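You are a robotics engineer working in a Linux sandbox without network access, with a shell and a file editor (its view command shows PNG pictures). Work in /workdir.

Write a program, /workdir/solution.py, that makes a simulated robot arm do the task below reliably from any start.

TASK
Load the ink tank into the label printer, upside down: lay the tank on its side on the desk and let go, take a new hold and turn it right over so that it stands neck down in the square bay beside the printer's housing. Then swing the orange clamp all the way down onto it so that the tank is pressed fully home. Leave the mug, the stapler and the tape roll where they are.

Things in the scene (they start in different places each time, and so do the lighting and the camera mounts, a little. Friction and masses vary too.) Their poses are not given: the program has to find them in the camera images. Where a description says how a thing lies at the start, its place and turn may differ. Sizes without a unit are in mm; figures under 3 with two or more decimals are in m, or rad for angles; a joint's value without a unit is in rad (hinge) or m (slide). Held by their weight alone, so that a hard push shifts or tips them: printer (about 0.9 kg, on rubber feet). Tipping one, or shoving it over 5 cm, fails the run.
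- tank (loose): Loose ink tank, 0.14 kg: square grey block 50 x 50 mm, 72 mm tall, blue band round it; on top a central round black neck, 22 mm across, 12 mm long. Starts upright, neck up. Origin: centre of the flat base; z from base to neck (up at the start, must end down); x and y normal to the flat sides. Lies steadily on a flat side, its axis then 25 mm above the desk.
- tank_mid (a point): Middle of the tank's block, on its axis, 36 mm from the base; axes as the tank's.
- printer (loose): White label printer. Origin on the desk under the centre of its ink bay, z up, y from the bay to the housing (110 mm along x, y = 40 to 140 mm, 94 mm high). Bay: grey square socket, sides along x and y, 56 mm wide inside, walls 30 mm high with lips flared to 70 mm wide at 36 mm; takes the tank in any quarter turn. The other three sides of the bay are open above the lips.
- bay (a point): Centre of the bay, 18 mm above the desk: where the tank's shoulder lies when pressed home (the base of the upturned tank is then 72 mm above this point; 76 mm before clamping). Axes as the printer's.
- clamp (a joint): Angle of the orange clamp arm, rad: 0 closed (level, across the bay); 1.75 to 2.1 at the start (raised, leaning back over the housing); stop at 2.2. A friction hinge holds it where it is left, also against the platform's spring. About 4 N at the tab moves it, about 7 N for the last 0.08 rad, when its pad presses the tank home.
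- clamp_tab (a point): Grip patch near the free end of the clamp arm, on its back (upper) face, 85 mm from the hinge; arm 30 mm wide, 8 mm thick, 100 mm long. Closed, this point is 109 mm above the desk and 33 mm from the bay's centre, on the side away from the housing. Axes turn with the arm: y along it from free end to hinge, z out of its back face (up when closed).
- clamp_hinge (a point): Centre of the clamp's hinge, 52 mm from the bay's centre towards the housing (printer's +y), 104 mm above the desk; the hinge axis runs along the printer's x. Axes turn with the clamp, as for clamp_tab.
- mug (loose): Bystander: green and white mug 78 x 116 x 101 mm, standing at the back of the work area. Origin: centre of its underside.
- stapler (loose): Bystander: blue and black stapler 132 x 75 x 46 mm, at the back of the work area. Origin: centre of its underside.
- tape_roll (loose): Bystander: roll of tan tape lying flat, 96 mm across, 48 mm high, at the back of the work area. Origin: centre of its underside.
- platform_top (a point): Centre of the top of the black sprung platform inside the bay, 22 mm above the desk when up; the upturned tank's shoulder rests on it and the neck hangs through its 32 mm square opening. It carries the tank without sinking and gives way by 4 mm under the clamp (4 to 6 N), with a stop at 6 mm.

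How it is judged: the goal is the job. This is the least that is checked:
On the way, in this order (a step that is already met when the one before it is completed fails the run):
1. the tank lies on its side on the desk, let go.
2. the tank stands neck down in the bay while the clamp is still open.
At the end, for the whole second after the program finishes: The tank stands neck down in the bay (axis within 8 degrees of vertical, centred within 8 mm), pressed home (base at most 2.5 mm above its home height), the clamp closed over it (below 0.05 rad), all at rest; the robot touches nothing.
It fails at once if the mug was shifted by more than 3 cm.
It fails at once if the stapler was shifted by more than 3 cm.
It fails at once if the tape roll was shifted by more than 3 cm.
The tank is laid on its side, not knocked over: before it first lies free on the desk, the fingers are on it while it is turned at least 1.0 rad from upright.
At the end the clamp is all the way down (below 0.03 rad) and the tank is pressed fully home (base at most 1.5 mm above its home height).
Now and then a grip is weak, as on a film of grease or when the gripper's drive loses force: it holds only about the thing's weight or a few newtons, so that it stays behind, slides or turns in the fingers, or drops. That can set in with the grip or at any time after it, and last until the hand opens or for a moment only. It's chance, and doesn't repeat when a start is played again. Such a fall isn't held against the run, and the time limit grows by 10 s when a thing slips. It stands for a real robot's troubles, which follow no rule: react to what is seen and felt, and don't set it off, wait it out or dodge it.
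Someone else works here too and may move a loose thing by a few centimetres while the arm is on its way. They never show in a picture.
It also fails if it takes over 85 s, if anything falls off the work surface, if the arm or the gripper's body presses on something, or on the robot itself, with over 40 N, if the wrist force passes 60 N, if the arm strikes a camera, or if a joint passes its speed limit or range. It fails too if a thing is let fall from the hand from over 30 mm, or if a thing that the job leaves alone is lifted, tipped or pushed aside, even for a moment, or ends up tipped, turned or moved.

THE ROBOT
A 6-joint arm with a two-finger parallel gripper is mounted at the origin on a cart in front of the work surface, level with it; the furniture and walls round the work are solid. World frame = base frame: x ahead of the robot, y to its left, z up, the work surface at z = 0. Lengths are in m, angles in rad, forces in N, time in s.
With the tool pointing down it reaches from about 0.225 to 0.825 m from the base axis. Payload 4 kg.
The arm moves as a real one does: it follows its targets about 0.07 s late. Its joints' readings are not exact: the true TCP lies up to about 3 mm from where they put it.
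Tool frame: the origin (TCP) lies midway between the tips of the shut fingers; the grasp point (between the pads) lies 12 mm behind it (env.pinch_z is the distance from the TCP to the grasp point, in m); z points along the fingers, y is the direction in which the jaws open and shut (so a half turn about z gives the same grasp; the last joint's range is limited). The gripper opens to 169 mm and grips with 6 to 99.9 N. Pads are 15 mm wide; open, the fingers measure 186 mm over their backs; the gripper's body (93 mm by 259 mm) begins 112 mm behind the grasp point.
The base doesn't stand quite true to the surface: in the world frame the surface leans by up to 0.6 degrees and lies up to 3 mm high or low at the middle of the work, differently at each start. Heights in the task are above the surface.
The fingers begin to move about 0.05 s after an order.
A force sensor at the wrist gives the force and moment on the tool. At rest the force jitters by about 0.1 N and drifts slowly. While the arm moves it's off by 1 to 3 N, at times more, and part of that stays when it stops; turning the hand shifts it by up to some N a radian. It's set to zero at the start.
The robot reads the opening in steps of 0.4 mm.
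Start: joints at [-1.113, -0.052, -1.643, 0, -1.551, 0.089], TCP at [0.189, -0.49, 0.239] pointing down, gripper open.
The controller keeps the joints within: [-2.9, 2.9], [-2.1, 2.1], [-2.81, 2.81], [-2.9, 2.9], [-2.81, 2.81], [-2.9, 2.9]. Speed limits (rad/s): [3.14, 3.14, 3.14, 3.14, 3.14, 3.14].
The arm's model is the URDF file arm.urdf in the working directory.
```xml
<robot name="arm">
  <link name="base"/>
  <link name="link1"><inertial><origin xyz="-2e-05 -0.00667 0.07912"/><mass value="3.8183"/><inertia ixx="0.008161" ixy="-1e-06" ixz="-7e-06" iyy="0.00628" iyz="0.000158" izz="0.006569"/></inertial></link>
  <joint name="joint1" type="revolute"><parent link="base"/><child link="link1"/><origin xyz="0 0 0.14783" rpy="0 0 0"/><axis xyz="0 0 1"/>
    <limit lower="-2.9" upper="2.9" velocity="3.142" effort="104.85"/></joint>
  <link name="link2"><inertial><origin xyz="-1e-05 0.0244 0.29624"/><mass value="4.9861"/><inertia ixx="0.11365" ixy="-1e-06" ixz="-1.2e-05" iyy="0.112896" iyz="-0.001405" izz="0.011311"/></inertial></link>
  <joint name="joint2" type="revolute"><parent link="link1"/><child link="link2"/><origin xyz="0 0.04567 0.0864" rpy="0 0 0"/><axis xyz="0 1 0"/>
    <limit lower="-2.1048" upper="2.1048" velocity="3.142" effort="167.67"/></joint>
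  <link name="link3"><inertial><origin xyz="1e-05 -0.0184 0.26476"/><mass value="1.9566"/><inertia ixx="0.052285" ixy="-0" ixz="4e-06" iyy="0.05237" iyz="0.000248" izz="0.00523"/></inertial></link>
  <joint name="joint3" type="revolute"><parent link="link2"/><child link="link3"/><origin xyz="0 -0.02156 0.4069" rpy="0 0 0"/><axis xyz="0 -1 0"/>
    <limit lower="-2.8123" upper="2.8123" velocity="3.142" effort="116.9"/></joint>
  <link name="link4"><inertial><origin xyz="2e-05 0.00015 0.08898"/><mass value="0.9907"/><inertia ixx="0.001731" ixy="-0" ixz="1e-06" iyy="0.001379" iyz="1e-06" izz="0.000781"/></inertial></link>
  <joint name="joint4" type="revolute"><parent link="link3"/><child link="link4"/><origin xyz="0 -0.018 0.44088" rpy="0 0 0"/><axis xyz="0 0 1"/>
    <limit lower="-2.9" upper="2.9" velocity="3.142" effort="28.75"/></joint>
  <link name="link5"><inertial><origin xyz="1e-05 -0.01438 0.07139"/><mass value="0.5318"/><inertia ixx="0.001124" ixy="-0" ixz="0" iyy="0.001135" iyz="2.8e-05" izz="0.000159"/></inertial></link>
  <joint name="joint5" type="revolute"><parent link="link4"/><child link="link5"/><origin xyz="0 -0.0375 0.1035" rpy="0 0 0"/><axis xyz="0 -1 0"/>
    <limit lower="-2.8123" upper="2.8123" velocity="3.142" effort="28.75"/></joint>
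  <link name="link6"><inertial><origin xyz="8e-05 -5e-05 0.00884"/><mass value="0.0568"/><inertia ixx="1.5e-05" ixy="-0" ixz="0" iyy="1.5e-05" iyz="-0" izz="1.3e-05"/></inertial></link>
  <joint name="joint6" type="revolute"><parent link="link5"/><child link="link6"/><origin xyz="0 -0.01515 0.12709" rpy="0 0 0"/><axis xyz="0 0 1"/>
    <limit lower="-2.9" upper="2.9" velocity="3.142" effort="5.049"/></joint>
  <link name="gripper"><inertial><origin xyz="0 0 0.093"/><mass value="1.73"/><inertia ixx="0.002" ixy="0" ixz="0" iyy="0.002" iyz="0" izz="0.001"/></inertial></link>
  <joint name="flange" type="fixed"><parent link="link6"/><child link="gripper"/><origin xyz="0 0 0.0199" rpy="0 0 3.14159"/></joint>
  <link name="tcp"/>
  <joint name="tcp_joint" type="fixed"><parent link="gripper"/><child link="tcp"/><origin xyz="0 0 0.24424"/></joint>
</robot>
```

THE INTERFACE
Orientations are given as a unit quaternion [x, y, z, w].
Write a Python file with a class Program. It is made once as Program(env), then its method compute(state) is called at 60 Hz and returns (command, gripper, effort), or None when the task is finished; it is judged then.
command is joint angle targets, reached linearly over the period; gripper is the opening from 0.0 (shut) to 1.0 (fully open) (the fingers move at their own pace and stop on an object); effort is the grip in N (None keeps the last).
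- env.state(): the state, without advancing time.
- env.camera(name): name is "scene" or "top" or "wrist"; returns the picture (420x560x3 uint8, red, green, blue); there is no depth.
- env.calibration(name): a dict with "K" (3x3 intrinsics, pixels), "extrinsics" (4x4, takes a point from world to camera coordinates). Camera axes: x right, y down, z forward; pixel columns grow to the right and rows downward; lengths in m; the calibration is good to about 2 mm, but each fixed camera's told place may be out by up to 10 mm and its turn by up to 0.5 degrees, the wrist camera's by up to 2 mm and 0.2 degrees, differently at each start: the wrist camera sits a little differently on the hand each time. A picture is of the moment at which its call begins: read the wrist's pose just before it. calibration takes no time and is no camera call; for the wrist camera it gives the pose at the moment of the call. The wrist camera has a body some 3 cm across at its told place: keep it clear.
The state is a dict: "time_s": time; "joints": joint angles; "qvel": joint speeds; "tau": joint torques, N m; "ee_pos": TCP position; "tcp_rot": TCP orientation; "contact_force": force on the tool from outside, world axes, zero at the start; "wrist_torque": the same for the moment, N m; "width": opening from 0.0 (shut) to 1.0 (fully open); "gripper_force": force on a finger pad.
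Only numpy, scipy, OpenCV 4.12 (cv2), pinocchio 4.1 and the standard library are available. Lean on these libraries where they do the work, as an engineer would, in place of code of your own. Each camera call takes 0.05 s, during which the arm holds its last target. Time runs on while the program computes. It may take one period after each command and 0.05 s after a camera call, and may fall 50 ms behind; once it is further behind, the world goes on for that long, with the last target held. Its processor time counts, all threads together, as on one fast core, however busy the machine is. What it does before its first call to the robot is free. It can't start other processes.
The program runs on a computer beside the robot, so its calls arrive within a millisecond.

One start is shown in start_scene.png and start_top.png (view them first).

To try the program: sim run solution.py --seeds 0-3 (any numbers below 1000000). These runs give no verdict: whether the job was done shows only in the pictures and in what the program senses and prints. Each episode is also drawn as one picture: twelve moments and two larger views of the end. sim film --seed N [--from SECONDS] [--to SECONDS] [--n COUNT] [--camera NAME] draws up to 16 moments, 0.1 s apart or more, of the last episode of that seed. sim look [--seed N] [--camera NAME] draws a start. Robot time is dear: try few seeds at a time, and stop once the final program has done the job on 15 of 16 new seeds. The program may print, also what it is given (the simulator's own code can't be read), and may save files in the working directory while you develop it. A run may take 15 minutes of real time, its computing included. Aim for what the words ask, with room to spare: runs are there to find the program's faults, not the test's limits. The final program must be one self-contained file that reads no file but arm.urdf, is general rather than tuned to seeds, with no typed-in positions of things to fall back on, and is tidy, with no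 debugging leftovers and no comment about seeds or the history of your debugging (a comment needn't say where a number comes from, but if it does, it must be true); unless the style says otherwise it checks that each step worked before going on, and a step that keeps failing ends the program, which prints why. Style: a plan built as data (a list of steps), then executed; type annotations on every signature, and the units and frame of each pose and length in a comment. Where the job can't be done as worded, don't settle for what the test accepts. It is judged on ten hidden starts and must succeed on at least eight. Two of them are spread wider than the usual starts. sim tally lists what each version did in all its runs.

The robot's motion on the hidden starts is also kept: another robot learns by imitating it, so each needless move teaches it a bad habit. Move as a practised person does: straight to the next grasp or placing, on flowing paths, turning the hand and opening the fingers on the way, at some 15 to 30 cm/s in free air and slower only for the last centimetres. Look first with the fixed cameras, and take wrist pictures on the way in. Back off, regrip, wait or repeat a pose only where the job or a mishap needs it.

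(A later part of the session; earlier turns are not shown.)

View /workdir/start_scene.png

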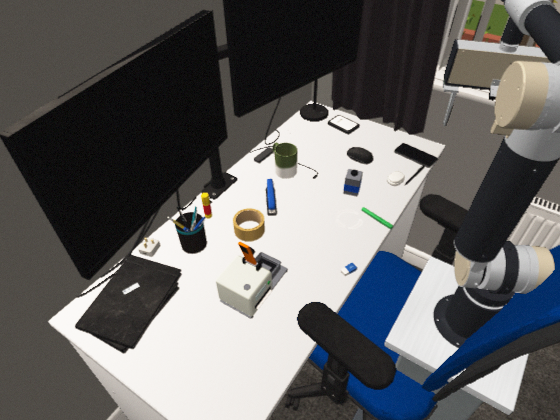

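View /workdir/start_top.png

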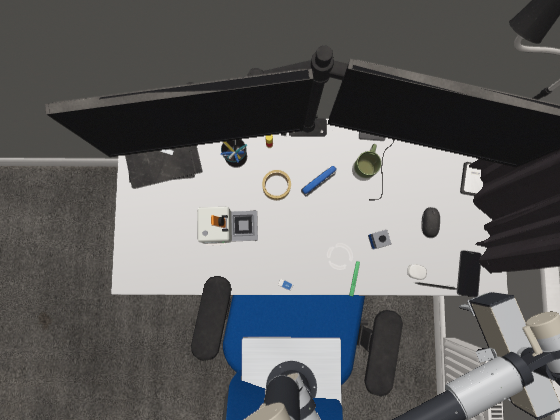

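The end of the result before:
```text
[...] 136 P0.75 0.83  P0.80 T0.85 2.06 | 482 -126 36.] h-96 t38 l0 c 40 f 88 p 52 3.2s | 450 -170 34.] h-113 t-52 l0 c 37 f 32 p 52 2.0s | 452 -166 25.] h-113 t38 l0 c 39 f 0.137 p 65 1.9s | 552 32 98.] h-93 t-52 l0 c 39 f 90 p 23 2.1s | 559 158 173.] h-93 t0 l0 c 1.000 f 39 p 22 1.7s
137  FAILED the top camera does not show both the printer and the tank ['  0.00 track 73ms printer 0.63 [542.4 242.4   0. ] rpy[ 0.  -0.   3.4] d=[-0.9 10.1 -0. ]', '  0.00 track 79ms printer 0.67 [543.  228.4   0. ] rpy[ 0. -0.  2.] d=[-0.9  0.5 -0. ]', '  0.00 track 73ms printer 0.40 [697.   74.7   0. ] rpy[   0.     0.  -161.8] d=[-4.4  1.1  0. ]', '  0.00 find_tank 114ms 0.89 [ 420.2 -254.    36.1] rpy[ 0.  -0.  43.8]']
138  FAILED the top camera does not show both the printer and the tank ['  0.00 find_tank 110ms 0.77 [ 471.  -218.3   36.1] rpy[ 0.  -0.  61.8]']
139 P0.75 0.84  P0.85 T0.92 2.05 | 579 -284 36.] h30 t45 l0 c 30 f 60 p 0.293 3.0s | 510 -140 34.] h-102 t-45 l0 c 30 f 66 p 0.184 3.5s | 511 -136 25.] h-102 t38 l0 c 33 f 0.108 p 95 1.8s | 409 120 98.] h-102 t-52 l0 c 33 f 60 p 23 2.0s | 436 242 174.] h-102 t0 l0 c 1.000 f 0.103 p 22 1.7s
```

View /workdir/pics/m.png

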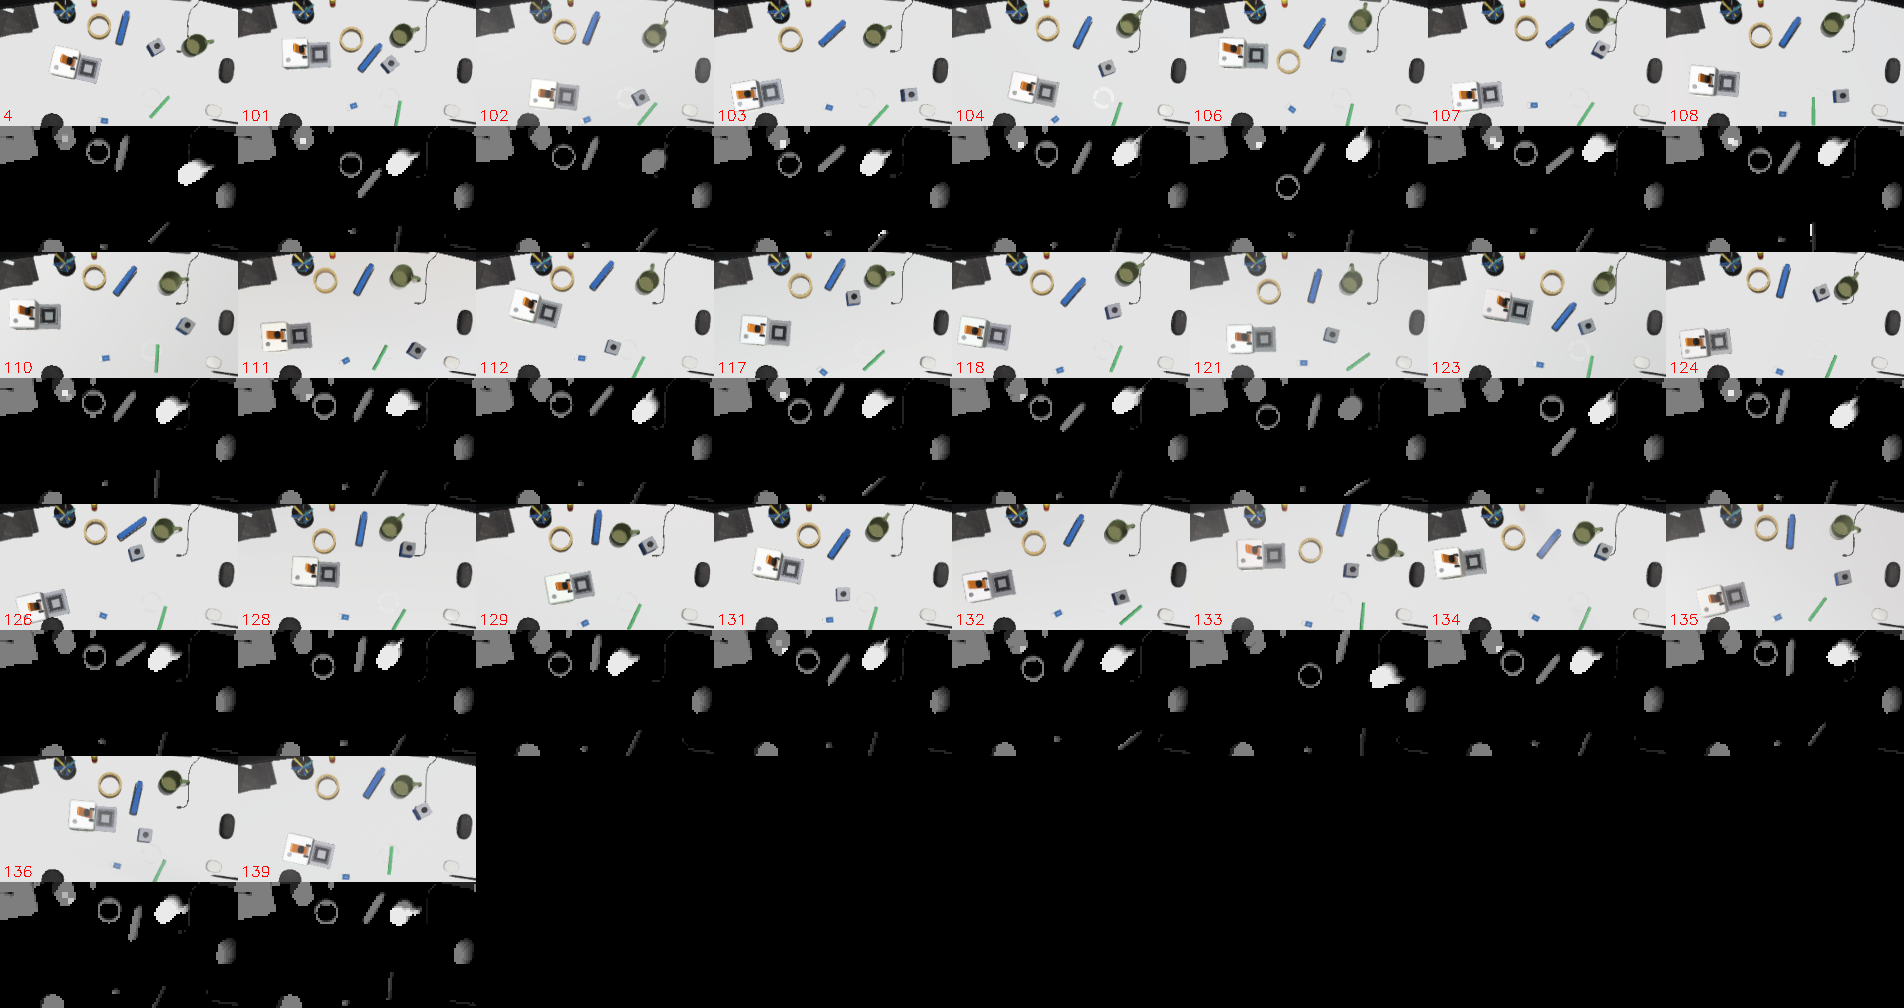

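```bash
cd /workdir; python -c "
import cv2,numpy as np
S=[3,6,100,105,113,115,116,120,122,125,127,137,138,126,134]
I=[np.hstack([cv2.imread(f'looks/{s}_top.png')[100:320,170:470],cv2.imread(f'looks/{s}_scene.png')[110:330,150:450]]) for s in S]
cv2.imwrite('pics/m.png',np.vstack([np.hstack(I[i:i+3]) for i in range(0,15,3)]))"
```

View /workdir/pics/m.png

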